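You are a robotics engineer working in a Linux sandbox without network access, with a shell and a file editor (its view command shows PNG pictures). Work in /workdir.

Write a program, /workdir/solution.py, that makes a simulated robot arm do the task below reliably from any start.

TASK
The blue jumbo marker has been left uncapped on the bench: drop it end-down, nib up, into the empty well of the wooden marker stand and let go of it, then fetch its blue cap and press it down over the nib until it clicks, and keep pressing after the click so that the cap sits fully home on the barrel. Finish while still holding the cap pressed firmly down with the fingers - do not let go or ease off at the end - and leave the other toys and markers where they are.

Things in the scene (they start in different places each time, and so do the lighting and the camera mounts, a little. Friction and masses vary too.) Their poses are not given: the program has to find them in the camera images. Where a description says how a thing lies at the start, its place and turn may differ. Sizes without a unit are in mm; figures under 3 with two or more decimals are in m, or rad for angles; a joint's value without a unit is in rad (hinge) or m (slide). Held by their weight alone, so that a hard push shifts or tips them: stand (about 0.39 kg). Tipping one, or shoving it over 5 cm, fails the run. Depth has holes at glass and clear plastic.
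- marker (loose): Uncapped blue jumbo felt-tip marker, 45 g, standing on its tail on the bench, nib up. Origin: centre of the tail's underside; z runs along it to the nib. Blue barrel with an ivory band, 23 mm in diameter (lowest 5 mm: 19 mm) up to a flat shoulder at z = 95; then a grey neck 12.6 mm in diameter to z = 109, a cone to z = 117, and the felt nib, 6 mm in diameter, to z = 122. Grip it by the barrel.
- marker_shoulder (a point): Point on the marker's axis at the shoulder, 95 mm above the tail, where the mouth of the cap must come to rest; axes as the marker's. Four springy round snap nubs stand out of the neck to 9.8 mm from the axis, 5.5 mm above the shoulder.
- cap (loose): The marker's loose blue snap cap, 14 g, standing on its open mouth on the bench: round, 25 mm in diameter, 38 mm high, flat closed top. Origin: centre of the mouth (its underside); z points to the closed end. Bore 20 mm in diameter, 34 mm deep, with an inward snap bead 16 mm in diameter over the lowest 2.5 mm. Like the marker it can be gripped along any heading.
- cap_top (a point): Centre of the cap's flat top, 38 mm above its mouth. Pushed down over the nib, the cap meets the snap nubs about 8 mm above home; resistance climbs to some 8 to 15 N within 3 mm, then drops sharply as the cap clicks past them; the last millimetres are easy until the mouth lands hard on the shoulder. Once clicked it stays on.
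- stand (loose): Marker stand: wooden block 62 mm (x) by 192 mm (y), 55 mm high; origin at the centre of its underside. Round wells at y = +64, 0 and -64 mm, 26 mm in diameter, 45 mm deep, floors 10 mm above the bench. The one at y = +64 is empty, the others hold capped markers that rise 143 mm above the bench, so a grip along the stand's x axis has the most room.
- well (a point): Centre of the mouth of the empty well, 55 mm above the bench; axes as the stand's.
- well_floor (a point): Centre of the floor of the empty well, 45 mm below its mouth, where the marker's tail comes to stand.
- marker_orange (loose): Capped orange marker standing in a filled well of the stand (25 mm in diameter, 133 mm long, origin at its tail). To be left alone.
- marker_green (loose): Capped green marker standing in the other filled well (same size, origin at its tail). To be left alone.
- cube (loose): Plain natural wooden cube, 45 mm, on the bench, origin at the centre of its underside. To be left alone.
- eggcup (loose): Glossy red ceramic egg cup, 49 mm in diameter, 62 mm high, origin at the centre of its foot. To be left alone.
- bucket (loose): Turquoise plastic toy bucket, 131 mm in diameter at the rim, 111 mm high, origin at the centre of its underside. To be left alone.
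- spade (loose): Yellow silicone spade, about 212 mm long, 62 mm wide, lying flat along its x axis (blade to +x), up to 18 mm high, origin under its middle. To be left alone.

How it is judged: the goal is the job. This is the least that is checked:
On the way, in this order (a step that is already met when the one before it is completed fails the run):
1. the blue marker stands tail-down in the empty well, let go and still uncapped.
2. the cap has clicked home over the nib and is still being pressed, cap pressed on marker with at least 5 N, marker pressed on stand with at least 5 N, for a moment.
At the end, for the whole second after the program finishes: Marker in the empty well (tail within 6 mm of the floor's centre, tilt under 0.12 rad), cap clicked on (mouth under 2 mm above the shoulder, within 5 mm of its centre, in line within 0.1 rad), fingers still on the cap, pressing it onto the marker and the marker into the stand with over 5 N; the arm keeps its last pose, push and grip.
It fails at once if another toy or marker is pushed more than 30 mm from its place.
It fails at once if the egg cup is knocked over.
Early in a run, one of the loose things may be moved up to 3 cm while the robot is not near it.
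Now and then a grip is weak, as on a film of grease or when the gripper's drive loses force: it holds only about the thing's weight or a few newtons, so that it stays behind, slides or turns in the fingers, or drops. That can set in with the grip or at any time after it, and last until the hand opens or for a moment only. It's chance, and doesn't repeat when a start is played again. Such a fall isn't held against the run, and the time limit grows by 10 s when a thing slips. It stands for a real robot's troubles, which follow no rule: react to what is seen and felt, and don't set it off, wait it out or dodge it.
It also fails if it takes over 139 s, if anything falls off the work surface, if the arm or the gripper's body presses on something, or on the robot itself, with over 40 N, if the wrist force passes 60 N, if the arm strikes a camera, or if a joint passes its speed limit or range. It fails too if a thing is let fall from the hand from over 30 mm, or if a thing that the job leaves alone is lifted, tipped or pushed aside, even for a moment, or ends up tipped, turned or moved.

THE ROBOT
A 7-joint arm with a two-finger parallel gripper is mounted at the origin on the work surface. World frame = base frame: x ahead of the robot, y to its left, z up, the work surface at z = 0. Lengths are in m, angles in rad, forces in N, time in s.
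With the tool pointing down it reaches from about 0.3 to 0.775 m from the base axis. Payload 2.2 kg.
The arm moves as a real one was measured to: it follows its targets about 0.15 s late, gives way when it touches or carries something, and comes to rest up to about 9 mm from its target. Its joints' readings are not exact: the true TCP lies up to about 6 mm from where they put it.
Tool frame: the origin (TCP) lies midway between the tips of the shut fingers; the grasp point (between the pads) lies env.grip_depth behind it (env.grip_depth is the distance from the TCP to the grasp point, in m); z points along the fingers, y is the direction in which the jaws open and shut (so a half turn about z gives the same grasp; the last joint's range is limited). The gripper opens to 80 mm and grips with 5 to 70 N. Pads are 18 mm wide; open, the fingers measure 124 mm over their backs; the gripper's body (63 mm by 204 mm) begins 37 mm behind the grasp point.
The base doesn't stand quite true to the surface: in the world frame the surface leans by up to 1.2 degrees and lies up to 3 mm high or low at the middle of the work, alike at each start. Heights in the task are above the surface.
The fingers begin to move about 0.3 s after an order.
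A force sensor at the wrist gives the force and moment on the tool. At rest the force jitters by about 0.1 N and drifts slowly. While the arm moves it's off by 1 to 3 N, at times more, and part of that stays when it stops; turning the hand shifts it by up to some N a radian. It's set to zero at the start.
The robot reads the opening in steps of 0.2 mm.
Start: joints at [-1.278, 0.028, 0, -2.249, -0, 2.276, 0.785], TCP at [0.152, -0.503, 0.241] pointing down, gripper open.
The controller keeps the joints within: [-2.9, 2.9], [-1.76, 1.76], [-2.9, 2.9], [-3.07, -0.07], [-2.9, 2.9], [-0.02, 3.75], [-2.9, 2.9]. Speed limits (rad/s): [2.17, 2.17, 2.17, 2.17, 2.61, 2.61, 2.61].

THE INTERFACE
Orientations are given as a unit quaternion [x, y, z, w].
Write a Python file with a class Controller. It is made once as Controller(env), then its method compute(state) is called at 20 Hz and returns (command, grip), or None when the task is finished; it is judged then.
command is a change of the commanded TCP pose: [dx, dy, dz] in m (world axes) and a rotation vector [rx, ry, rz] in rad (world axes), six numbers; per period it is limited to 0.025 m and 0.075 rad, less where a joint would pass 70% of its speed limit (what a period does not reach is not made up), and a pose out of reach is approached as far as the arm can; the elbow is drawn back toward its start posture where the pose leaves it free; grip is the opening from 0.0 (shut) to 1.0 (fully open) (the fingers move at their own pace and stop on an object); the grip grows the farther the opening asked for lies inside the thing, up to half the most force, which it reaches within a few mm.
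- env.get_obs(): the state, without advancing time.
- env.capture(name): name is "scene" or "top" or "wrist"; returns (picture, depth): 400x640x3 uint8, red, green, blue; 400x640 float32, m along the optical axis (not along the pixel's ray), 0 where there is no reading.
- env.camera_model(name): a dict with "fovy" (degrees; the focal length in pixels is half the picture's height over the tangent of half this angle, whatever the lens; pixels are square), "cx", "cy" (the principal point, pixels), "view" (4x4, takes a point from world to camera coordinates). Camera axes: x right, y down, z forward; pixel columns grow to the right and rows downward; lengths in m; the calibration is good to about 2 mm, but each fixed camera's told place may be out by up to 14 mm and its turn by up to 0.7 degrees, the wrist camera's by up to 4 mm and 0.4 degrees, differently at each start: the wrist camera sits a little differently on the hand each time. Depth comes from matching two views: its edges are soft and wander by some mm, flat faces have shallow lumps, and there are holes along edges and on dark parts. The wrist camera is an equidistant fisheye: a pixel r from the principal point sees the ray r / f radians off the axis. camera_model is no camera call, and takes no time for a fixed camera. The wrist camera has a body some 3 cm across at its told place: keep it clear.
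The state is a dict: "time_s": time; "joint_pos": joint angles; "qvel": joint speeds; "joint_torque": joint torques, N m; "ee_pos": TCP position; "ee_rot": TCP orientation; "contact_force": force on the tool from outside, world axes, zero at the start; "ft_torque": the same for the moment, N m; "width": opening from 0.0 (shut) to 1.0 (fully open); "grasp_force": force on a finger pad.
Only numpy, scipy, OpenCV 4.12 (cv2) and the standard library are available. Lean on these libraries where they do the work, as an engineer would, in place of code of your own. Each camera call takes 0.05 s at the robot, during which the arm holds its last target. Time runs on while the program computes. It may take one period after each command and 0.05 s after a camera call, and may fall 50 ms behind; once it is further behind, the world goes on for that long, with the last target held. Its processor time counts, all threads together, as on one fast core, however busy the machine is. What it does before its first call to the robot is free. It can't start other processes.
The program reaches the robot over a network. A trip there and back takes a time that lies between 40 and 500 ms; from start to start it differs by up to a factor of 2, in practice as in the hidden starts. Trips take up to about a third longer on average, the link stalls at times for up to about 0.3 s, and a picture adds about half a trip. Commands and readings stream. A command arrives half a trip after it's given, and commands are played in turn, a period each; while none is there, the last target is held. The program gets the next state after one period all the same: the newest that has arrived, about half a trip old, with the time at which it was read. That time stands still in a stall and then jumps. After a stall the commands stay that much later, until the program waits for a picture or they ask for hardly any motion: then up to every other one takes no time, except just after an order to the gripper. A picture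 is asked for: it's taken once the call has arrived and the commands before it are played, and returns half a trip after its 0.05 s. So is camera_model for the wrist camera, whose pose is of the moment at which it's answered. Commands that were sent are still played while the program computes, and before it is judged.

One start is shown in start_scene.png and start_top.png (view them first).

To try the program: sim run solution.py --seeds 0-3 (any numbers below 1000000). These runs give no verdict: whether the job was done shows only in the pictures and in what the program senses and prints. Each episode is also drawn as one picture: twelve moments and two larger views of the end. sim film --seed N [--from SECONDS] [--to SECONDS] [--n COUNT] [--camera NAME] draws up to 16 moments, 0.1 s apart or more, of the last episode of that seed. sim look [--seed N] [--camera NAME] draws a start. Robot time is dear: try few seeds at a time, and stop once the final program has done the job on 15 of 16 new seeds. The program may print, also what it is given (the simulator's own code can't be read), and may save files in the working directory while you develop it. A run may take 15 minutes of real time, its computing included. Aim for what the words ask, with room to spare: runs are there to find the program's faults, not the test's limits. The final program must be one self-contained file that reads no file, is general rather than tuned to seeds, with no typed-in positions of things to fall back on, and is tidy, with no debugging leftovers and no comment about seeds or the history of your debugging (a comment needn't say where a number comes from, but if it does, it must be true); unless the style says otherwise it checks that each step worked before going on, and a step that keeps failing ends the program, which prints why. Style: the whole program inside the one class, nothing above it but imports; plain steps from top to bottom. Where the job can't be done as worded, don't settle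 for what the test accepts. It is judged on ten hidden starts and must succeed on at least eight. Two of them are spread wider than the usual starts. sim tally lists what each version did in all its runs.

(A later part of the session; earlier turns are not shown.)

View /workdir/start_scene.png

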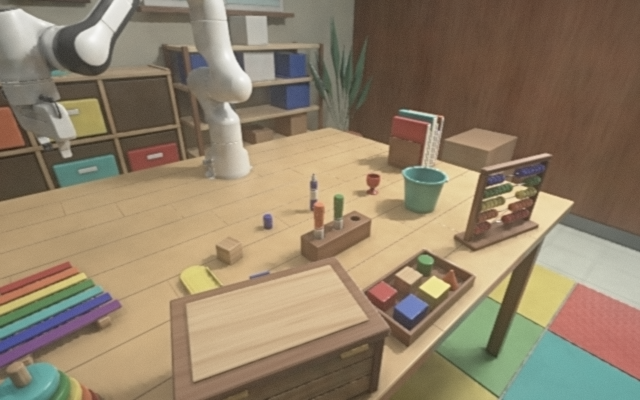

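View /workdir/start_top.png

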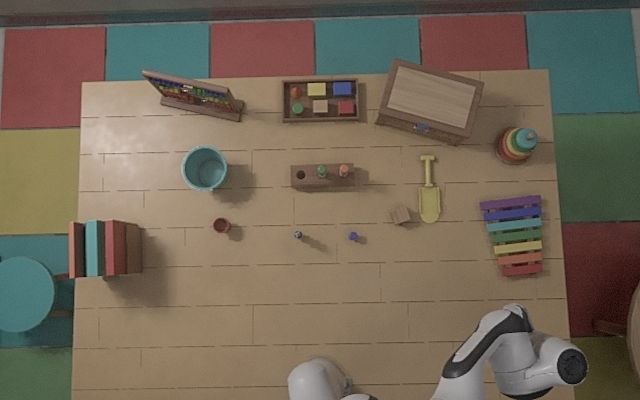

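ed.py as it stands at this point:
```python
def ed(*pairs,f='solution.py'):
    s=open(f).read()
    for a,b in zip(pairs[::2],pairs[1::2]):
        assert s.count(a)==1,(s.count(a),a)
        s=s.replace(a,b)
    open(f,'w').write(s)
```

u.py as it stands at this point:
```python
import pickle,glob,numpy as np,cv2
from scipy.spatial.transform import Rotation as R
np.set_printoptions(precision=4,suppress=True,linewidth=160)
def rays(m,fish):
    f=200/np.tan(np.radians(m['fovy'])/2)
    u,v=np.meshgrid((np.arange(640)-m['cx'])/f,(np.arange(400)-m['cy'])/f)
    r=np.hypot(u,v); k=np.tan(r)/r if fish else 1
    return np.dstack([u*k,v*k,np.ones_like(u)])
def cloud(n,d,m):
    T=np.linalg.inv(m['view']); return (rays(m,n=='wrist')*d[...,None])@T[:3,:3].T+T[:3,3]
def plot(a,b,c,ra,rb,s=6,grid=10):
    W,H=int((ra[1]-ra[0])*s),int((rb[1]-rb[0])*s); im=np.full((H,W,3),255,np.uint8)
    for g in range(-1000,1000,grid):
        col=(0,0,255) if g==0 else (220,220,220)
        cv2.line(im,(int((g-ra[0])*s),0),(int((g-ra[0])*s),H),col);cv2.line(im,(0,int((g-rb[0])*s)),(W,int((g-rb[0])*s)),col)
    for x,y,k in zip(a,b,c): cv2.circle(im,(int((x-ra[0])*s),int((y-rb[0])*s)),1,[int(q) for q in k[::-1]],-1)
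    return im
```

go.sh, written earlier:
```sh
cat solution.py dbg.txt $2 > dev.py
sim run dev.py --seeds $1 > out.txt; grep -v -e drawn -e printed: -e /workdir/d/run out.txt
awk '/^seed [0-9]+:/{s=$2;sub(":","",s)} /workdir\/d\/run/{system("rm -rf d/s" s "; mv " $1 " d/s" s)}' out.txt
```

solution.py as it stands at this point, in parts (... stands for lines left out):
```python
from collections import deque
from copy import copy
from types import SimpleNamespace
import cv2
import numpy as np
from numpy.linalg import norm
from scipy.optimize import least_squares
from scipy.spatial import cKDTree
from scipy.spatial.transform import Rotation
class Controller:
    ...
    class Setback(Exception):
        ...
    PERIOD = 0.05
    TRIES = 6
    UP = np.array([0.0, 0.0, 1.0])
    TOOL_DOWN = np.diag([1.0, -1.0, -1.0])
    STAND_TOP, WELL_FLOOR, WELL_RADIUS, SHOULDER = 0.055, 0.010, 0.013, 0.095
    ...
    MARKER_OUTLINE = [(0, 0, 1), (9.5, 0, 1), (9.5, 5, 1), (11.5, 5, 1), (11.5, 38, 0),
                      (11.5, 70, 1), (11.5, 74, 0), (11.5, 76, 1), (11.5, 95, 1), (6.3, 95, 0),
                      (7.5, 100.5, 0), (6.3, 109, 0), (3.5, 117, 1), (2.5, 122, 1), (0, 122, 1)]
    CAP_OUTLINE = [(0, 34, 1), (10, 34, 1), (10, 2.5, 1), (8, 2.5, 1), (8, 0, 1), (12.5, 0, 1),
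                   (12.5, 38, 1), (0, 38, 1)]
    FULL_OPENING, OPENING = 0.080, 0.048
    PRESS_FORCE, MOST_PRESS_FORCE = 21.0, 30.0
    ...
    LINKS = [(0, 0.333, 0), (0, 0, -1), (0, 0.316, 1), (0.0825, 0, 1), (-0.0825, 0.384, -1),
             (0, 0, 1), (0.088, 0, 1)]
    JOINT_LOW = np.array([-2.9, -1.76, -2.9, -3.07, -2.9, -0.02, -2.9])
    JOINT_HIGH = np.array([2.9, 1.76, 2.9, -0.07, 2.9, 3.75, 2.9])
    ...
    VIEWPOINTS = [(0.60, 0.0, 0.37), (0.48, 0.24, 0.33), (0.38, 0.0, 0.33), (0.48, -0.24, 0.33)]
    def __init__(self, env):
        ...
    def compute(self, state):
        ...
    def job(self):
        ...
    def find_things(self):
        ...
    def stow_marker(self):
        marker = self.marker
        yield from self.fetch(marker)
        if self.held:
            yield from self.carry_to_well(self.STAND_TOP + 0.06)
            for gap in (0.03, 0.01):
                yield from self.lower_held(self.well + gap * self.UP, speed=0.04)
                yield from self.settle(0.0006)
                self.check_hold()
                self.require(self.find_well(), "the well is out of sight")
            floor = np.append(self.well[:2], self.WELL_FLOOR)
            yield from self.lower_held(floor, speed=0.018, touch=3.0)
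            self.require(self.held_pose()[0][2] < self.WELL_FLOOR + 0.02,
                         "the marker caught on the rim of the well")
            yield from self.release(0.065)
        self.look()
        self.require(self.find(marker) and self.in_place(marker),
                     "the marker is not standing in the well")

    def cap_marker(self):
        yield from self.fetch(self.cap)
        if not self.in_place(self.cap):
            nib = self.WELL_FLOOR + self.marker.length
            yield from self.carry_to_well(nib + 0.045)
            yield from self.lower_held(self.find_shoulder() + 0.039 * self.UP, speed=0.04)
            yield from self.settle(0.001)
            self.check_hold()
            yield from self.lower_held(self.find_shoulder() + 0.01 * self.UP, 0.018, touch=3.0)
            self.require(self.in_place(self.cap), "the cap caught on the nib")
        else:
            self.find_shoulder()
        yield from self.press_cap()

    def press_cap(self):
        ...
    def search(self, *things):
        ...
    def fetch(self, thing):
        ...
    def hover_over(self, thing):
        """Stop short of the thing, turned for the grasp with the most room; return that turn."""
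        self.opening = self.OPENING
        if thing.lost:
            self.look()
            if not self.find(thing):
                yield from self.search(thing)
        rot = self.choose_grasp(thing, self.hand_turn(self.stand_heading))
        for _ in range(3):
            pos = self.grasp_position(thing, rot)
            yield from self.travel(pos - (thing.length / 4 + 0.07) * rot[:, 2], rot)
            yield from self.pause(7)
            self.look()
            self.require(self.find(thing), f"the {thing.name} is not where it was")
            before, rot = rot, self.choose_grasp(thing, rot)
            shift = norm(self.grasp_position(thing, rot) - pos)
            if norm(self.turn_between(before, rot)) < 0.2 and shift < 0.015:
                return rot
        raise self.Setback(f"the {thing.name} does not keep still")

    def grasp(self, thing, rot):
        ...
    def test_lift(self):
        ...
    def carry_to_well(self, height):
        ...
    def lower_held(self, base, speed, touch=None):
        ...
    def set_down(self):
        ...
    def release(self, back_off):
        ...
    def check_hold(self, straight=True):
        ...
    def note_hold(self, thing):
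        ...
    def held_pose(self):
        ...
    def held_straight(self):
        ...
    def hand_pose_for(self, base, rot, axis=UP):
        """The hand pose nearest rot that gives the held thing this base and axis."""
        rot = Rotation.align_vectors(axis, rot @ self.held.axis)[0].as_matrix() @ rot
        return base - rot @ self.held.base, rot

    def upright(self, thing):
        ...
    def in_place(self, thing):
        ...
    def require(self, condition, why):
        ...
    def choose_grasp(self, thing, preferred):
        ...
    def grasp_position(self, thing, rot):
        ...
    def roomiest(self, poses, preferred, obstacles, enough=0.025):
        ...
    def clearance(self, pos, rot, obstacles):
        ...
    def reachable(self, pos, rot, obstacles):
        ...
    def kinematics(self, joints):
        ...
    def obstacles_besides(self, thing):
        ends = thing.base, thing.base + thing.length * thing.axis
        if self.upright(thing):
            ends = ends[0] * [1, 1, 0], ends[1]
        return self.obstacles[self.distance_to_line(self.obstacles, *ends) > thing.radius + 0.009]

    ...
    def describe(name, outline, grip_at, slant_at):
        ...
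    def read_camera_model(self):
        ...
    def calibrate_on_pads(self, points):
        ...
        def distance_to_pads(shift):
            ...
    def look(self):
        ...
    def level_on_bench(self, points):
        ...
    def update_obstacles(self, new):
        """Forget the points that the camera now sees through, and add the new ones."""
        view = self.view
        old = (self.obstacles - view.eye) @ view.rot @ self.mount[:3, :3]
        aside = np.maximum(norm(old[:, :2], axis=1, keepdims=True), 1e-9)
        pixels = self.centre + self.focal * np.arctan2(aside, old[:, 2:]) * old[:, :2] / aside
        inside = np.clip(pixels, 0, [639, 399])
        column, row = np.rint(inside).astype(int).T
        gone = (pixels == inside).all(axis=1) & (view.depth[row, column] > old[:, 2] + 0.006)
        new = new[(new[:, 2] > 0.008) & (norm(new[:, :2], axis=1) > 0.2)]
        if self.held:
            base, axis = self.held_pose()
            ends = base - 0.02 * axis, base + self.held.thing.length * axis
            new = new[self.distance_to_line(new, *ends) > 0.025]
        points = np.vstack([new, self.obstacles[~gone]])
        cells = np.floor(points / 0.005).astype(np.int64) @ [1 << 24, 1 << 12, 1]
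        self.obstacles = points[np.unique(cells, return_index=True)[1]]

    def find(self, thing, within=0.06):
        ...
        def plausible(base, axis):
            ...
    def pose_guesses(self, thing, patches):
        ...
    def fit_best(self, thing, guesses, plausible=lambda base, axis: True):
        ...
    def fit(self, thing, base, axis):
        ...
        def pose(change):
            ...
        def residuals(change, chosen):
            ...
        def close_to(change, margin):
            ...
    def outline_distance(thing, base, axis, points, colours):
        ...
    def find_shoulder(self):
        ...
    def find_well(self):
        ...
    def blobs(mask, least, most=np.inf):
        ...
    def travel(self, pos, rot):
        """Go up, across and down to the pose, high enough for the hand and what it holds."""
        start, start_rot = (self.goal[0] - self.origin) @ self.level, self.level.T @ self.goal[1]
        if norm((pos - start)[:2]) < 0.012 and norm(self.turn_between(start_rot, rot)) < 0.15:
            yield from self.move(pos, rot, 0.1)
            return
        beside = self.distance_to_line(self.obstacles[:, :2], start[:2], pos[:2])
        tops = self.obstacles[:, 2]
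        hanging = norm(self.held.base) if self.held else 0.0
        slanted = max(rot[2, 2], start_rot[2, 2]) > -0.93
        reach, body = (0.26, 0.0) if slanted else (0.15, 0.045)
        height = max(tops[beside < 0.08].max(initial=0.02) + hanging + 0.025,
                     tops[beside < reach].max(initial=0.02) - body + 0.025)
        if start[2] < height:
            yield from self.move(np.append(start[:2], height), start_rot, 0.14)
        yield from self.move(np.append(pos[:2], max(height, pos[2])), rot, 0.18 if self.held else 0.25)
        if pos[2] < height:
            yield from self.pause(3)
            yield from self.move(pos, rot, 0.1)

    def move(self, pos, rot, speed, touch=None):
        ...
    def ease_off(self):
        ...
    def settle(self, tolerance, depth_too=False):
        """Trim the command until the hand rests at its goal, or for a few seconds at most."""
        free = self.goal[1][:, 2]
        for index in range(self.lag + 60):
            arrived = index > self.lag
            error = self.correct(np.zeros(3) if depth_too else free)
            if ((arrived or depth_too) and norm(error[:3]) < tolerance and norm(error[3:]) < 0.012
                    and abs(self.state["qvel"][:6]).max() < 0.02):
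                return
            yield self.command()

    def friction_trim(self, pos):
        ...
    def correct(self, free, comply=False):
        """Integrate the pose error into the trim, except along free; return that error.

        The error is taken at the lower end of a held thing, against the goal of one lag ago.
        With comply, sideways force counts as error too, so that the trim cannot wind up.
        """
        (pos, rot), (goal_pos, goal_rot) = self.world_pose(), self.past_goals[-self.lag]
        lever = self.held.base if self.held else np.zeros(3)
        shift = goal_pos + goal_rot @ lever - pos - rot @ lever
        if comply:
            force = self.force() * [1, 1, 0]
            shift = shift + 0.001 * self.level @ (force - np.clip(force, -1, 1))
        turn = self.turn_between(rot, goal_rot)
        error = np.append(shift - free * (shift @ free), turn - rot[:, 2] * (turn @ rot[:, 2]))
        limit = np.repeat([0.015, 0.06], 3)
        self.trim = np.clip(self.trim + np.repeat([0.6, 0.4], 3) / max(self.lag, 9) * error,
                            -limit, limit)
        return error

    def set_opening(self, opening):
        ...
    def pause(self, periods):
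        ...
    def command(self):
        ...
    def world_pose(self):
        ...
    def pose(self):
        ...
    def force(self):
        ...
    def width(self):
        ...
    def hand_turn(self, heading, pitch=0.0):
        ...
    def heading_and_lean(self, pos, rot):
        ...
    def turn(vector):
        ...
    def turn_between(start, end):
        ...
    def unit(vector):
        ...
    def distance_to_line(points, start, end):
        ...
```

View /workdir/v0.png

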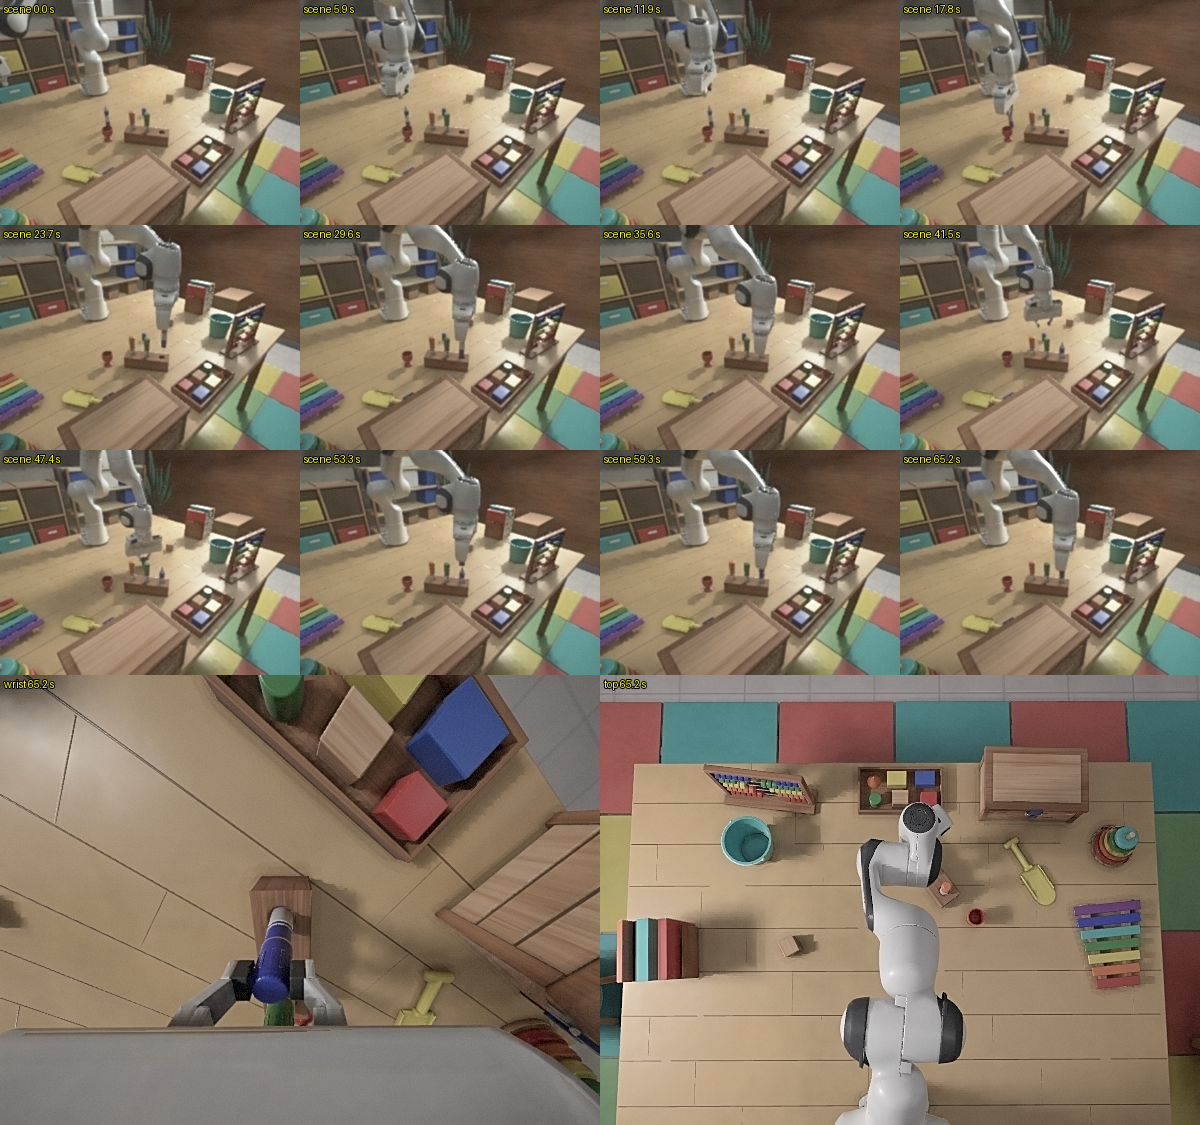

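```bash
cd /workdir; python3 - <<'E'
from ed import ed
ed("""        rot = self.choose_grasp(thing, self.hand_turn(self.stand_heading))
""","""        rot = self.hand_turn(self.stand_heading)
        with suppress(self.Setback):  # A grasp that looks blocked from afar gets a closer look.
            rot = self.choose_grasp(thing, rot)
""","from copy","from contextlib import suppress\nfrom copy",
"pos - (thing.length / 4 + 0.07) * rot[:, 2], rot)","pos + 0.105 * rot[:, 2] / rot[2, 2], rot)",
"old[:, 2] + 0.006)","old[:, 2] - 0.025)",
"Forget the points that the camera now sees through, and add the new ones.","Replace the points in plain view by the new ones; keep those that are out of sight.",
"> thing.radius + 0.009]","> thing.radius + 0.012]",
"""        rot = Rotation.align_vectors(axis, rot @ self.held.axis)[0].as_matrix() @ rot
""","""        righting = Rotation.align_vectors(axis, rot @ self.held.axis)[0]
        if righting.magnitude() > 0.03:
            rot = righting.as_matrix() @ rot
""",
"""        turn = self.turn_between(rot, goal_rot)
        error = np.append(shift - free * (shift @ free), turn - rot[:, 2] * (turn @ rot[:, 2]))
""","""        turn = self.turn_between(rot, goal_rot)
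        lean = turn - rot[:, 2] * (turn @ rot[:, 2])
        error = np.append(shift - free * (shift @ free), lean - np.clip(lean, -0.008, 0.008))
""","range(self.lag + 60)","range(self.lag + 45)","self.settle(0.0006)","self.settle(0.0008)",
"""            yield from self.settle(0.001)
""","""            yield from self.settle(0.0015)
""","start_rot, 0.14)","start_rot, 0.1 if self.held else 0.15)",
"for gap in (0.03, 0.01):","for gap in (0.03, 0.012):","self.well + gap * self.UP, speed=0.04","self.well + gap * self.UP, speed=0.025")
E
bash go.sh 2-9; for s in 2 3 4 5 6 7 8 9; do echo == $s; grep -E "shift|room|held|False" d/s$s/log | tr -s ' ' | cut -c1-130; tail -1 d/s$s/log; done
```

```text
seed 2: ran (65.76 s, 0.52 s of it while the program computed)
  peaks (forces smoothed over 0.04 s; joint_speed as a share of its limit): {'wrist_N': 24.54, 'joint_speed': 0.59}
    Done: the cap is home and held down with 24 N.
seed 3: ran (56.54 s, 0.57 s of it while the program computed)
  peaks (forces smoothed over 0.04 s; joint_speed as a share of its limit): {'wrist_N': 22.48, 'joint_speed': 0.53}
    Done: the cap is home and held down with 22 N.
seed 4: ran (65.92 s, 0.54 s of it while the program computed)
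  peaks (forces smoothed over 0.04 s; joint_speed as a share of its limit): {'wrist_N': 22.72, 'joint_speed': 0.31}
    Done: the cap is home and held down with 23 N.
seed 5: ran (64.91 s, 0.62 s of it while the program computed)
  peaks (forces smoothed over 0.04 s; joint_speed as a share of its limit): {'wrist_N': 21.86, 'joint_speed': 0.44}
    Done: the cap is home and held down with 22 N.
seed 6: ran (64.2 s, 0.61 s of it while the program computed)
  peaks (forces smoothed over 0.04 s; joint_speed as a share of its limit): {'wrist_N': 24.19, 'joint_speed': 0.49}
    Done: the cap is home and held down with 24 N.
seed 7: ran (64.45 s, 0.59 s of it while the program computed)
  peaks (forces smoothed over 0.04 s; joint_speed as a share of its limit): {'wrist_N': 23.9, 'joint_speed': 0.49}
    Done: the cap is home and held down with 24 N.
seed 8: ran (128.45 s, 1.77 s of it while the program computed)
  peaks (forces smoothed over 0.04 s; joint_speed as a share of its limit): {'wrist_N': 14.41, 'joint_speed': 0.56}
    7.5 s, stow_marker: the marker is not where it was
    42.9 s, stow_marker: the marker caught on the rim of the well
    44.5 s: setting the marker down for a better grip
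    84.8 s, stow_marker: the marker caught on the rim of the well
    98.8 s, stow_marker: the marker caught on the rim of the well
    112.8 s, stow_marker: the marker caught on the rim of the well
    126.8 s, stow_marker: the marker caught on the rim of the well
    Stopping: stow_marker failed 6 times, as listed above.
seed 9: ran (61.4 s, 0.61 s of it while the program computed)
  peaks (forces smoothed over 0.04 s; joint_speed as a share of its limit): {'wrist_N': 24.52, 'joint_speed': 0.45}
    Done: the cap is home and held down with 24 N.
8 run
== 2
4.2 look 1 tcp [612.6 -6.6 367.4] lag 14 q [-0.4 -0. 0.4 -2. 0. 2.2 0.8] shift [ 3.3 -0.3 -0. ]
4.2 room 47.6 [70.4 0. 0. ] 9963
7.2 room 45.7 [70.4 0. 0. ] 12050
15.8 held [ 1.3 -0. 82.2] [ -0.9 0.8 -100. ] w 21.9 gf 35.0
17.4 held [ 0.7 -1. 82.4] [ -0.5 1.4 -100. ] w 21.9 gf 35.0
17.4 room 13.1 [70.4 0. 0. ] 11743
22.0 held [ 0.7 -1. 82.3] [ -0.5 1.2 -100. ] w 21.9 gf 35.0
27.0 held [ 0.8 -0.7 82.4] [ -0.6 0.7 -100. ] w 21.9 gf 35.0
29.2 held [ 0.7 -0.9 82.3] [ -0.6 1.1 -100. ] w 21.9 gf 35.0
36.5 room 11.2 [60.4 0. 0. ] 12839
39.5 room 15.9 [30.4 0. 0. ] 14120
41.8 room 15.7 [30.4 0. 0. ] 13738
47.9 held [-0.6 -1. 21.6] [ -0.8 2. -100. ] w 24.3 gf 35.0
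49.4 held [-1.4 -0.4 21.6] [ 0.8 1. -100. ] w 24.3 gf 35.0
49.4 room 36.9 [70.4 0. 0. ] 13796
53.2 held [-1.5 -0.9 21.7] [ -0.7 -1.2 -100. ] w 24.3 gf 35.0
55.9 held [-1.5 -1. 21.7] [ -0.4 -1.4 -100. ] w 24.3 gf 35.0
64.2     cap True [0.99] [681.4  97.7 104.8] [-3.6 -0.1 99.9]
== 3
3.8 look 1 tcp [612.1 -4.3 369. ] lag 10 q [-0.4 -0. 0.4 -2. 0. 2.2 0.8] shift [0.2 0.1 1.7]
3.8 room 89.5 [104.1 0. 0. ] 10107
7.5 room 89.8 [104.1 0. 0. ] 12546
8.9 room 90.0 [104.1 0. 0. ] 12512
14.6 held [ 1.4 -0.8 82.7] [ -0.6 1.2 -100. ] w 21.9 gf 35.0
15.9 held [ 2.7 -0.5 82.8] [ -0.5 0.7 -100. ] w 21.9 gf 35.0
15.9 room 19.3 [104.1 0. 0. ] 12567
21.7 held [ 2.7 -0.4 82.8] [ -0.6 0.5 -100. ] w 21.9 gf 35.0
24.7 held [ 2.7 -0.5 82.9] [ -0.5 0.6 -100. ] w 21.9 gf 35.0
26.5 held [ 2.5 -0.3 82.8] [ -0.3 0.4 -100. ] w 21.9 gf 35.0
33.4 room 23.7 [104.1 0. 0. ] 15574
35.7 room 27.5 [104.1 0. 0. ] 15740
41.1 held [ 0.1 -1.2 22.3] [ -0.2 1.1 -100. ] w 24.5 gf 35.0
42.4 held [-0.7 0.1 22.1] [ 0. 0.2 -100. ] w 24.5 gf 35.0
42.4 room 36.4 [104.1 0. 0. ] 15521
45.4 held [-0.8 0. 22. ] [ 0.1 0.8 -100. ] w 24.5 gf 35.0
47.5 held [-0.6 0. 22.1] [ -0.1 0.7 -100. ] w 24.5 gf 35.0
55.1     cap True [1.0] [668.1  88.6 105.4] [  0.4  -0.5 100. ]
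== 4
3.9 look 1 tcp [611.9 -5. 367.8] lag 11 q [-0.4 -0. 0.4 -2. 0. 2.2 0.8] shift [ 0.1 0.1 -2.9]
3.9 room 89.7 [116.5 0. 0. ] 10812
8.0 room 103.2 [116.5 0. 0. ] 11635
9.4 room 103.6 [116.5 0. 0. ] 11658
17.6 held [ 0.3 -0.7 82.6] [ -0.1 0.4 -100. ] w 21.9 gf 35.0
19.0 held [ 1.5 -1.1 82.5] [ -0.7 1.3 -100. ] w 21.9 gf 35.0
19.0 room 22.4 [116.5 0. 0. ] 11721
23.2 held [ 1.5 -1.3 82.5] [ -0.6 1.6 -100. ] w 21.9 gf 35.0
27.3 held [ 1.5 -1.2 82.5] [ -0.6 1.5 -100. ] w 21.9 gf 35.0
29.2 held [ 1.5 -1.4 82.4] [ -0.7 1.7 -100. ] w 21.9 gf 35.0
36.0 room 106.1 [116.5 0. 0. ] 13366
39.8 room 105.2 [116.5 0. 0. ] 13855
46.2 held [ 1.3 0.3 21.9] [ 0.1 -0.6 -100. ] w 24.3 gf 35.0
47.6 held [ 2. 0.2 22. ] [ -0.3 0.8 -100. ] w 24.3 gf 35.0
47.6 room 35.7 [116.5 0. 0. ] 13599
52.8 held [ 2. 0.4 22. ] [ -0.9 -0.5 -100. ] w 24.3 gf 35.0
56.8 held [ 1.9 -0.1 22. ] [ -0.1 0.9 -100. ] w 24.3 gf 35.0
64.4     cap True [1.0] [609.3  99.5 105. ] [  1.7   0.1 100. ]
== 5
3.8 look 1 tcp [612.8 -5.7 369.5] lag 10 q [-0.4 -0. 0.4 -2. 0. 2.2 0.8] shift [-1.7 -0.8 -2.2]
3.8 room 69.0 [81.3 0. 0. ] 10595
6.8 room 61.2 [81.3 0. 0. ] 12803
8.2 room 60.9 [81.3 0. 0. ] 12866
16.1 held [ 0.6 -0.2 82.4] [ -0.7 -0.1 -100. ] w 21.9 gf 35.0
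17.4 held [ 1.4 -0.8 81.9] [ -0.9 0.8 -100. ] w 21.9 gf 35.0
17.4 room 18.8 [81.3 0. 0. ] 13013
22.2 held [ 1.4 -0.7 81.8] [ -1. 0.7 -100. ] w 21.9 gf 35.0
26.7 held [ 1.3 -0.8 82. ] [ -0.9 0.9 -100. ] w 21.9 gf 35.0
28.5 held [ 1.4 -0.6 81.8] [ -0.9 0.6 -100. ] w 21.9 gf 35.0
35.1 room 25.2 [41.3 0. 0. ] 14246
39.1 room 26.7 [41.3 0. 0. ] 14988
45.4 held [-0.2 -1.3 22.2] [ 0.3 1.2 -100. ] w 24.3 gf 35.0
46.7 held [-1.2 0.1 22.1] [ -0.3 -0.8 -100. ] w 24.3 gf 35.0
46.7 room 37.8 [81.3 0. 0. ] 14737
52.1 held [-1.3 0.3 22.2] [ 0.2 -1.6 -100. ] w 24.3 gf 35.0
55.8 held [-1. -0.2 22.1] [ -1.2 1. -100. ] w 24.3 gf 35.0
63.5     cap True [1.0] [713.8 142.6 105.5] [ -0.1   0.  100. ]
== 6
4.2 look 1 tcp [611.9 -4.6 367.2] lag 14 q [-0.4 -0. 0.4 -2. 0. 2.2 0.8] shift [ 0.2 -1.2 3.2]
4.2 room 33.3 [75.8 0. 0. ] 10050
7.4 room 33.0 [85.8 0. 0. ] 12402
9.0 room 32.7 [85.8 0. 0. ] 12677
17.1 held [ 0.6 -1.1 82.7] [ -0.8 1.1 -100. ] w 21.9 gf 35.0
18.7 held [ 0.9 -1.5 82.8] [ -0.6 1.7 -100. ] w 21.9 gf 35.0
18.7 room 15.3 [75.8 0. 0. ] 12570
22.8 held [ 0.8 -1.4 82.8] [ -0.5 1.6 -100. ] w 21.9 gf 35.0
27.8 held [ 1. -1.8 82.6] [ -0.8 1.9 -100. ] w 21.9 gf 35.0
30.0 held [ 0.8 -1.4 82.8] [ -0.5 1.5 -100. ] w 21.9 gf 35.0
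37.3 room 74.6 [75.8 0. 0. ] 12982
40.3 room 74.2 [75.8 0. 0. ] 12904
46.4 held [ 0. -0.6 22.1] [ -0.6 -1.3 -100. ] w 24.3 gf 35.0
47.9 held [-0.2 -0.2 21.9] [ 0.4 0.3 -100. ] w 24.3 gf 35.0
47.9 room 36.6 [75.8 0. 0. ] 12630
51.9 held [-0. 0.1 22. ] [ -0.3 -0.3 -100. ] w 24.3 gf 35.0
54.3 held [-0. -0.2 22. ] [ -0.4 0.8 -100. ] w 24.3 gf 35.0
62.6     cap True [1.0] [686.  -30.8 104.7] [  1.   -1.2 100. ]
== 7
4.2 look 1 tcp [611.1 -6. 368. ] lag 14 q [-0.4 -0. 0.4 -2. 0. 2.2 0.8] shift [0.4 1.2 1.2]
4.2 room 118.0 [83.8 0. 0. ] 10098
7.5 room 117.4 [83.8 0. 0. ] 11371
14.3 held [-0.4 0.3 82.8] [ 0.6 -0.4 -100. ] w 21.9 gf 35.0
15.8 held [ 1. -1. 83.] [ 0.3 0.8 -100. ] w 21.9 gf 35.0
15.8 room 23.2 [83.8 0. 0. ] 11379
21.3 held [ 1. -1.2 83.1] [ 0.2 1. -100. ] w 21.9 gf 35.0
25.2 held [ 1.1 -1.2 83.2] [ 0. 1. -100.] w 21.9 gf 35.0
27.5 held [ 1. -1.4 83. ] [ 0.1 1.3 -100. ] w 21.9 gf 35.0
34.7 room 12.5 [23.8 0. 0. ] 12985
38.3 room 29.8 [13.8 0. 0. ] 12737
40.0 room 30.8 [13.8 0. 0. ] 13115
46.1 held [-0.2 0.2 21.3] [ -1.2 -0.4 -100. ] w 24.3 gf 35.0
47.7 held [-0.6 0.1 21.4] [ 0.4 0.2 -100. ] w 24.3 gf 35.0
47.7 room 34.0 [83.8 0. 0. ] 13307
52.2 held [-0.5 -0.4 21.4] [ -0.4 1.3 -100. ] w 24.3 gf 35.0
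54.7 held [-0.6 -0.3 21.4] [ -0.2 1.5 -100. ] w 24.3 gf 35.0
62.9     cap True [0.99] [683.3 134.3 105.2] [  1.5  -2.6 100. ]
== 8
3.8 look 1 tcp [612.2 -6.7 367.1] lag 10 q [-0.4 -0. 0.4 -2. 0. 2.2 0.8] shift [1.2 1.8 1.3]
7.5 marker False [0.43, 0.42]
8.2 marker False [0.4, 0.34]
11.9 room 48.4 [108.5 0. 0. ] 13482
15.6 room 44.1 [108.5 0. 0. ] 14942
26.2 held [-6.2 9.7 82.9] [ -0.4 1.1 -100. ] w 22.3 gf 34.5
27.6 held [-5.2 8.6 82. ] [ -0.3 -9.5 -99.5] w 22.4 gf 3.9
27.6 room 25.2 [108.5 -1.9 5.1] 15090
32.5 held [-5.7 -0.8 94.4] [ 0.5 1. -100. ] w 11.6 gf 45.0
36.8 held [-5.9 -0.7 94.4] [ 0.6 1. -100. ] w 11.6 gf 45.1
40.8 held [-5.7 -0.9 94.2] [ 0.5 1.2 -100. ] w 11.6 gf 45.1
44.5 held [-5.7 -1. 94.1] [ 0.6 1.2 -100. ] w 11.6 gf 45.1
44.5 room 47.4 [101.6 -0.1 -1.5] 17010
51.0 held [-5.8 -0.9 94.4] [ 0.6 1.2 -100. ] w 11.6 gf 45.1
56.5 room 50.2 [108.5 0. 0. ] 17441
57.7 room 49.8 [108.5 0. 0. ] 17370
68.3 held [-4.9 10.6 82. ] [ -0.3 -0.8 -100. ] w 22.3 gf 34.4
69.6 held [-3.8 0.9 82.8] [ -0.5 -0.7 -100. ] w 21.9 gf 35.0
69.6 room 21.4 [108.5 0. 0. ] 17232
73.9 held [-3.8 0.8 82.7] [ -0.6 -0.6 -100. ] w 21.9 gf 35.0
78.5 held [-3.8 0.5 82.8] [ -0.4 -0.4 -100. ] w 21.9 gf 35.0
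82.5 held [-3.7 0.9 82.7] [ -0.6 -0.8 -100. ] w 21.9 gf 35.0
86.5 held [-3.6 0.4 82.7] [ -0.7 -0. -100. ] w 21.9 gf 35.0
86.5 room 21.8 [108.5 0. 0. ] 17395
87.9 held [-3.8 0.7 82.7] [ -0.4 -0.7 -100. ] w 21.9 gf 35.0
92.4 held [-3.8 0.8 82.8] [ -0.5 -0.7 -100. ] w 21.9 gf 35.0
96.4 held [-3.8 0.5 82.8] [ -0.5 -0.5 -100. ] w 21.9 gf 35.0
100.5 held [-3.7 0.5 82.9] [ -0.5 -0.4 -100. ] w 21.9 gf 35.0
100.5 room 22.0 [108.5 0. 0. ] 17340
101.8 held [-3.7 0.4 82.7] [ -0.6 -0.4 -100. ] w 21.9 gf 35.0
106.4 held [-3.6 0.4 82.8] [ -0.8 -0.1 -100. ] w 21.9 gf 35.0
110.4 held [-3.6 0.3 82.9] [ -0.7 -0.1 -100. ] w 21.9 gf 35.0
114.4 held [-3.6 0.3 82.7] [ -0.8 0. -100. ] w 21.9 gf 35.0
114.4 room 22.7 [108.5 0. 0. ] 17424
115.8 held [-3.8 0.5 82.6] [ -0.5 -0.3 -100. ] w 21.9 gf 35.0
120.3 held [-3.5 0.2 82.6] [ -0.8 0. -100. ] w 21.9 gf 35.0
124.4 held [-3.7 0.5 82.7] [ -0.7 -0.4 -100. ] w 21.9 gf 35.0
124.4     well True [517.2 147.3  55. ]
== 9
3.8 look 1 tcp [614.4 -5.9 367.8] lag 10 q [-0.4 -0. 0.4 -2. 0. 2.2 0.8] shift [ 0.6 -1.2 1.2]
3.8 room 31.5 [185.2 0. 0. ] 10463
9.5 room 42.4 [185.2 0. 0. ] 12433
10.9 room 41.9 [185.2 0. 0. ] 12424
18.9 held [ 0.3 0.1 81.5] [ 0.2 0.1 -100. ] w 21.9 gf 35.0
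20.2 held [ 1.5 0.9 82.1] [ 0. -0.7 -100. ] w 21.9 gf 35.0
20.2 room 12.4 [115.2 0. 0. ] 12357
25.1 held [ 1.4 0.7 81.9] [ -0. -0.5 -100. ] w 21.9 gf 35.0
28.7 held [ 1.3 0.8 81.8] [ 0.1 -0.8 -100. ] w 21.9 gf 35.0
30.5 held [ 1.2 0.6 81.9] [ 0.3 -0.4 -100. ] w 21.9 gf 35.0
37.1 room 28.2 [125.2 0. 0. ] 13816
39.5 room 31.4 [115.2 0. 0. ] 13624
40.8 room 31.1 [115.2 0. 0. ] 13651
46.1 held [ 0.3 -0.7 21.8] [ 0.4 -1. -100. ] w 24.3 gf 35.0
47.4 held [ 0.5 0.4 21.9] [ 0. -0.5 -100. ] w 24.3 gf 35.0
47.4 room 35.8 [115.2 0. 0. ] 13352
50.7 held [ 0.5 0.3 21.9] [ 0.4 -0.4 -100. ] w 24.3 gf 35.0
52.7 held [ 0.5 0.2 22. ] [ 0.1 0.4 -100. ] w 24.3 gf 35.0
59.9     cap True [1.0] [561.3 100.5 105. ] [  0.9  -1.3 100. ]
```

```bash
cd /workdir; head -24 d/s8/log; awk '$1<17 && NR%2 || $1>22 && $1<31 && NR%2' d/s8/trace | tr -s ' '; cat > sh.py <<'E'
import sys
from u import *
sd=sys.argv[1];T=[cv2.putText(pickle.load(open(f'd/s{sd}/{int(n):02d}.pkl','rb'))[0][0][...,::-1].copy(),n,(5,25),0,.8,(255,255,255),2) for n in sys.argv[2:]]
while len(T)%3:T.append(T[0]*0)
cv2.imwrite('v1.png',np.vstack([np.hstack(T[i:i+3]) for i in range(0,len(T),3)]))
E
python3 sh.py 8 1 2 4;  cp $(grep 'seed 8 drawn' out.txt | awk '{print $NF}') v0.png
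```

View /workdir/v1.png

```text
3.8 look 1 tcp [612.2  -6.7 367.1] lag 10 q [-0.4 -0.   0.4 -2.   0.   2.2  0.8] shift [1.2 1.8 1.3]
3.8     marker True [0.86] [ 771.  -342.1   44.7] [  2.1  -0.4 100. ]
3.8     cap True [0.99] [390.4 174.   -0.3] [ 2.2 -5.6 99.8]
3.8     well True [517.6 136.2  55. ]
7.5 look 2 tcp [ 751.4 -327.7  240.7] lag 10 q [-0.4  1.1  0.1 -0.5 -0.1  1.7 -1.4]
7.5     marker False [0.43, 0.42]
8.2 look 3 tcp [ 750.6 -327.2  242.2] lag 10 q [-0.4  1.1  0.1 -0.5 -0.1  1.7 -1.4]
8.2     marker False [0.4, 0.34]
11.9 look 4 tcp [579.9  19.5 358.4] lag 10 q [ 0.  -0.1  0.  -2.1 -0.   2.2  0.9]
11.9     marker True [0.99] [ 535.5 -141.2    0.2] [  0.6  -0.6 100. ]
11.9     room 48.4 [108.5   0.    0. ] 13482
15.6 look 5 tcp [ 515.1 -124.6  190.6] lag 10 q [-0.1  0.1 -0.1 -2.3 -0.   2.5 -1.3]
15.6     marker True [0.98] [ 530.1 -137.4   -0.1] [ -0.1  -0.1 100. ]
15.6     room 44.1 [108.5   0.    0. ] 14942
20.1 look 6 tcp [ 519.4 -134.1  129.3] lag 10 q [-0.2  0.2 -0.  -2.3  0.   2.6 -1.3]
20.1     marker True [0.98] [ 528.5 -136.3   -0.2] [  0.6  -0.  100. ]
26.2     held [-6.2  9.7 82.9] [  -0.4    1.1 -100. ] w 22.3 gf 34.5
27.6 look 7 tcp [ 493.2 -114.9   92.2] lag 10 q [-0.2  0.3 -0.  -2.4  0.   2.7 -1.2]
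27.6     marker True [0.74, 0.74, 0.38, 0.38, 0.16, 0.17, 0.25, 0.27, 0.13, 0.14, 0.35, 0.24, 0.19, 0.19] [ 502.2 -117.8   10.1] [-8.7 -2.8 99.6]
27.6     held [-5.2  8.6 82. ] [ -0.3  -9.5 -99.5] w 22.4 gf 3.9
27.6     room 25.2 [108.5  -1.9   5.1] 15090
32.5 look 8 tcp [495.8 161.5 190.7] lag 10 q [ 0.2  0.1  0.2 -2.3 -0.1  2.3 -0.7]
32.5     marker True [0.79, 0.8, 0.26, 0.25, 0.23, 0.25, 0.2, 0.18, 0.16, 0.0, 0.0, 0.0, 0.35, 0.38] [488.5 153.1  96.7] [ 9.3  3.5 99.5]
32.5     held [-5.7 -0.8 94.4] [   0.5    1.  -100. ] w 11.6 gf 45.0
0.32 [ 151.4 -502.2 241. ] err [ 0. 0. -0.] [ 0. 3.2 -20. ] trim [0. 0. 0. 0. 0. 0.] F [0.1 0. 0.1] w 80.0 0 
0.72 [ 151.9 -502. 240.9] err [ 0.1 -0.3 -0.2] [ 2.2 25.4 -160.2] trim [0. 0. 0. 0. 0. 0.] F [-0.4 -0.4 -0.1] w 80.0 0 
1.12 [ 191.9 -471.3 244.8] err [ 7.3 -6.4 -5.7] [ 11.1 60.3 -305.4] trim [0. 0. 0. 0. 0. 0.] F [-1. 0.6 0.9] w 80.0 0 
1.52 [ 269.3 -385.9 268.7] err [12.5 -1.7 -2.6] [ 23.7 70.9 -385.2] trim [0. 0. 0. 0. 0. 0.] F [ 1.1 -1. 0.6] w 80.0 0 
1.93 [ 365.8 -272.6 297.8] err [15. 6.3 -0.5] [ 31.9 62.1 -383.6] trim [0. 0. 0. 0. 0. 0.] F [ 1.4 1.2 -1. ] w 80.0 0 
2.32 [ 451.6 -160.1 329.3] err [2.3 8.7 2.7] [ 27.4 35.9 -314.3] trim [0. 0. 0. 0. 0. 0.] F [1. 0.2 2.1] w 80.0 0 
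2.72 [530.6 -64.3 354.2] err [-3.9 9. 3. ] [ 39.1 6.9 -176.8] trim [0. 0. 0. 0. 0. 0.] F [-0.7 2.5 -0.7] w 80.0 0 
3.12 [586.4 -7.8 366.9] err [-2.8 4.4 0. ] [ 16.4 -20.9 -26. ] trim [0. 0. 0. 0. 0. 0.] F [ 0.8 -1.2 0.8] w 80.0 0 
4.21 [612.2 -6.8 367. ] err [-1.6 0.5 -1.3] [ 25. -21. -59.6] trim [0. 0. 0. 0. 0. 0.] F [ 0.4 0.3 -0.2] w 80.0 0 
4.60 [612.8 -10.6 366.3] err [-4.9 4.9 1.1] [ 70.1 -41.3 -302.2] trim [0. 0. 0. 0. 0. 0.] F [0. 0.9 1.4] w 79.7 0 
5.00 [627. -47.3 352.2] err [-10.2 9.1 3.4] [ 98.2 -61. -507.9] trim [0. 0. 0. 0. 0. 0.] F [-0.4 -0.1 -0.4] w 48.6 0 
5.40 [ 654.7 -105.2 327.7] err [-12.8 14.9 4.5] [ 93.6 -75.3 -602.2] trim [0. 0. 0. 0. 0. 0.] F [-0.1 -0.6 -1.1] w 47.9 0 
5.80 [ 687.6 -177. 298.5] err [-14.7 16.6 5.1] [ 68.4 -78.9 -590.9] trim [0. 0. 0. 0. 0. 0.] F [1.5 3. 0.1] w 47.9 0 
6.21 [ 721.3 -248.2 269.4] err [-14.3 15.6 4.7] [ 37.9 -66.6 -462.1] trim [0. 0. 0. 0. 0. 0.] F [-0.6 1.4 1.4] w 47.9 0 
6.61 [ 742.7 -296. 237. ] err [-18.2 21.5 -6.1] [ 32.4 -4.3 -261.6] trim [0. 0. 0. 0. 0. 0.] F [1.9 1. 2.1] w 47.9 0 
7.00 [ 750.6 -327.2 242.2] err [-21.9 16.3 0.6] [ -1.7 -18.7 -73.7] trim [0. 0. 0. 0. 0. 0.] F [0.3 0.8 0.5] w 47.9 0 
8.66 [ 750.6 -327.2 242.2] err [-21.9 16.3 0.6] [-8.2 -1.3 64.1] trim [0. 0. 0. 0. 0. 0.] F [0.4 1. 0.5] w 47.9 0 
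9.05 [ 755.6 -315.2 242. ] err [-6.4 7.7 -6.6] [-27.9 19.2 335.8] trim [0. 0. 0. 0. 0. 0.] F [ 1.1 0.8 -0. ] w 47.9 0 
9.45 [ 740.2 -267.2 263.9] err [ 4.3 3.6 -4. ] [-50.1 56.6 501.7] trim [0. 0. 0. 0. 0. 0.] F [-0.3 0.3 -1.7] w 47.9 0 
9.85 [ 702.3 -197.3 289.5] err [ 1.9 2.8 -5. ] [-76.8 87.7 552.2] trim [0. 0. 0. 0. 0. 0.] F [ 1.5 0.7 -0.2] w 47.9 0 
10.25 [ 659. -119.1 317.9] err [-3.4 5.4 -5.3] [-87.5 91.4 492.5] trim [0. 0. 0. 0. 0. 0.] F [2.9 1.3 1. ] w 47.9 0 
10.65 [619.5 -48.9 344. ] err [-9.1 8.3 -4.9] [-60.6 76.5 326.2] trim [0. 0. 0. 0. 0. 0.] F [0.7 1.1 0.9] w 47.9 0 
11.05 [590.8 1.4 362.7] err [-15. 13.1 -3.7] [-16.7 51.7 80.5] trim [0. 0. 0. 0. 0. 0.] F [ 0.6 0.7 -1.1] w 47.9 0 
12.06 [579.9 19.5 358.4] err [-20.7 17.7 -2.5] [ 13.4 33.9 -70.1] trim [ 1.5 -0.4 -0.8 -1.7 -6.5 0. ] F [ 0.7 -0.1 -0.6] w 47.9 0 
12.46 [580.1 19.4 358.3] err [-20.3 18.3 -1.8] [ 49.8 8.8 -252.2] trim [ 3.9 -1. -2. -4.5 -17.4 0. ] F [0.9 0.1 0.2] w 47.9 0 
12.86 [577.2 10.4 346.1] err [-17.6 21.7 0.8] [ 83.6 -37.7 -503.6] trim [ 3.9 -1. -2. -4.5 -17.4 0. ] F [ 1.7 -0.6 0.3] w 47.9 0 
13.26 [565.2 -12.5 320.8] err [-18.9 23. 4.6] [ 83.9 -61.8 -637.8] trim [ 3.9 -1. -2. -4.5 -17.4 0. ] F [ 1. 1.3 -0.5] w 47.9 0 
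13.66 [551.1 -43.1 285.4] err [-19.3 23. 5.9] [ 57.7 -73.5 -664.7] trim [ 3.9 -1. -2. -4.5 -17.4 0. ] F [0.7 1.3 0.3] w 47.9 0 
14.07 [536.4 -76.2 247.3] err [-19.9 21.2 5.4] [ 20.4 -69.7 -573.9] trim [ 3.9 -1. -2. -4.5 -17.4 0. ] F [-1.3 1.3 -0. ] w 47.9 0 
14.46 [ 524.2 -102.8 215.2] err [-20.1 21. 5. ] [ 1.3 -49.8 -395.6] trim [ 3.9 -1. -2. -4.5 -17.4 0. ] F [ 0.9 1.5 -0.2] w 47.9 0 
14.86 [ 516.5 -121.1 193.5] err [-20.7 18.4 2.3] [ -9.1 -20.9 -154.4] trim [ 3.9 -1. -2. -4.5 -17.4 0. ] F [-0.2 0.5 -1. ] w 47.9 0 
15.87 [ 515.1 -124.6 190.6] err [-21. 16.5 -0.1] [-12.2 -13.6 -70.4] trim [ 11.4 -6.9 -2.8 -2.9 -16.6 0. ] F [0.5 0.9 0.2] w 47.9 0 
16.27 [ 515.7 -127.1 187.9] err [-19.9 13.6 4.4] [-14.2 -16.6 -70.2] trim [ 15. -14.4 -3.8 -0.5 -15.2 0. ] F [0.4 0.9 0.4] w 47.9 0 
16.67 [ 518.8 -133.1 159.9] err [-13.8 5.9 4.6] [-11.9 -12.5 -69.9] trim [ 15. -15. -4.6 1.6 -13.5 0. ] F [-0. 0.8 -0.2] w 47.9 0 
22.02 [ 516.2 -132.7 84. ] err [-12.9 3.7 1. ] [ 0. -5.3 -68.9] trim [ 15. -15. -2.6 3.6 -8.1 0. ] F [ 0.2 0. -0. ] w 47.9 0 
22.42 [ 517. -132.8 82.6] err [-12. 3.5 0.1] [ 0.2 -6.5 -69. ] trim [ 15. -15. -2.6 3.6 -8.1 0. ] F [-0.1 -0.1 0. ] w 47.9 0 
22.82 [ 517. -132.8 82.6] err [-12. 3.6 0.1] [ 0.5 -6.6 -69.1] trim [ 15. -15. -2.6 3.6 -8.1 0. ] F [ 0. -0.4 0.1] w 47.9 0 
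23.22 [ 517. -132.8 82.6] err [-12. 3.6 0.1] [ 0.9 -6.6 -69.2] trim [ 15. -15. -2.7 3.6 -8.1 0. ] F [-0. 0. 0.5] w 47.9 0 
23.62 [ 517. -132.7 82.6] err [-12. 3.6 0.1] [ 1.1 -6.7 -69.3] trim [ 15. -15. -2.7 3.6 -8.1 0. ] F [ 0. -0.2 0. ] w 47.9 0 
24.02 [ 517. -132.7 82.6] err [-12. 3.6 0.1] [ 1.4 -6.7 -69.4] trim [ 15. -15. -2.8 3.6 -8.1 0. ] F [ 0.1 -0.1 0.1] w 47.9 0 
24.42 [ 517. -132.7 82.6] err [-12. 3.7 0.1] [ 1.6 -6.8 -69.4] trim [ 15. -15. -2.8 3.6 -8.1 0. ] F [ 0. -0.3 0.1] w 47.9 0 
24.82 [ 517. -132.7 82.6] err [-12. 3.7 0.1] [ 1.8 -6.8 -69.5] trim [ 15. -15. -2.9 3.6 -8.1 0. ] F [ 0. -0.3 0.5] w 47.9 0 
25.22 [ 517. -132.7 82.6] err [-12. 3.7 0.1] [ 1.9 -6.8 -69.6] trim [ 15. -15. -2.9 3.6 -8.1 0. ] F [ 0. -0.4 0. ] w 47.9 0 
25.62 [ 517.1 -132.6 82.6] err [-12. 3.7 0.1] [ 2.1 -6.9 -69.6] trim [ 15. -15. -2.9 3.6 -8.1 0. ] F [-0. -0.2 0.1] w 47.9 0 
26.02 [ 517.1 -132.6 82.6] err [-12. 3.7 0.1] [ 2.2 -6.9 -69.6] trim [ 15. -15. -2.9 3.6 -8.1 0. ] F [-0.3 -0.3 0.4] w 25.8 0 
26.42 [ 517.1 -132.7 82.6] err [-12. 3.7 0.1] [ 0.9 -2.5 -24.6] trim [ 0.8 -3. 0.8 4.2 11.1 0. ] F [-0.1 -0.2 0.1] w 22.3 34 [ 11. -272.5 -0.2]
26.82 [ 514.8 -128.9 82.5] err [-8.1 5.5 -5.2] [ 3. 2.7 -1.7] trim [-3.9 1. 2. 4.5 17.4 0. ] F [ 1.7 -0.2 1.5] w 22.3 35 [ 8.5 -268.6 -0.3]
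28.12 [ 493.2 -114.9 92.2] err [-23.8 17.6 -1.3] [ 9.4 11.2 -49.8] trim [-3.9 1. 2. 4.5 17.4 0. ] F [0.5 0.1 0.2] w 22.3 4 [ -15.3 -254. 10.1]
28.52 [ 493.7 -115. 93.1] err [-23.1 17.4 -7.6] [ 9.1 9.3 -49.9] trim [-3.9 1. 2. 4.5 17.4 0. ] F [ 0.5 0.1 -1.9] w 22.1 4 [ -14.7 -254.2 11.1]
28.92 [ 500.8 -116.6 130.2] err [-15.7 15.8 -15.8] [ 5.4 -14.2 -50.3] trim [-3.9 1. 2. 4.5 17.4 0. ] F [ 1.7 -0.7 -1.3] w 11.6 45 [ -5.7 -256.1 48.5]
29.32 [ 498. -115.7 192.3] err [-18.5 16.6 -13.7] [ 7. -17.1 -50.7] trim [-3.9 1. 2. 4.5 17.4 0. ] F [ 0.5 0.3 -0.9] w 11.6 45 [ -8.2 -255.1 110.6]
29.73 [ 495.9 -115.2 241.9] err [-21. 17.3 -5.7] [ 11.8 -27.7 -57.6] trim [-1. 0.2 0.5 1.1 4.4 0. ] F [-0.2 -0.1 -0.1] w 11.6 45 [ -10.3 -254.4 160.2]
30.12 [ 496.6 -106.5 250.4] err [-20.2 5.7 -1.2] [ 23. -59. -79.] trim [ 0. 0. -0. 0. 0. 0.] F [ 0. -1.4 -0.2] w 11.6 45 [ -9.7 -245.7 168.6]
30.52 [501.3 -21.7 246.9] err [-14.8 1.2 -4.4] [ 35.3 -74.8 -80.6] trim [ 0. 0. -0. 0. 0. 0.] F [-0.7 0.2 -1.5] w 11.6 45 [ -6.6 -160.4 164.9]
30.93 [491.7 87.7 252.3] err [-23.9 5.7 0.6] [ 29.3 -66.4 -64.8] trim [ 0. 0. -0. 0. 0. 0.] F [ 1.1 -0. -0.3] w 11.6 45 [-18.3 -51.5 170.1]
```

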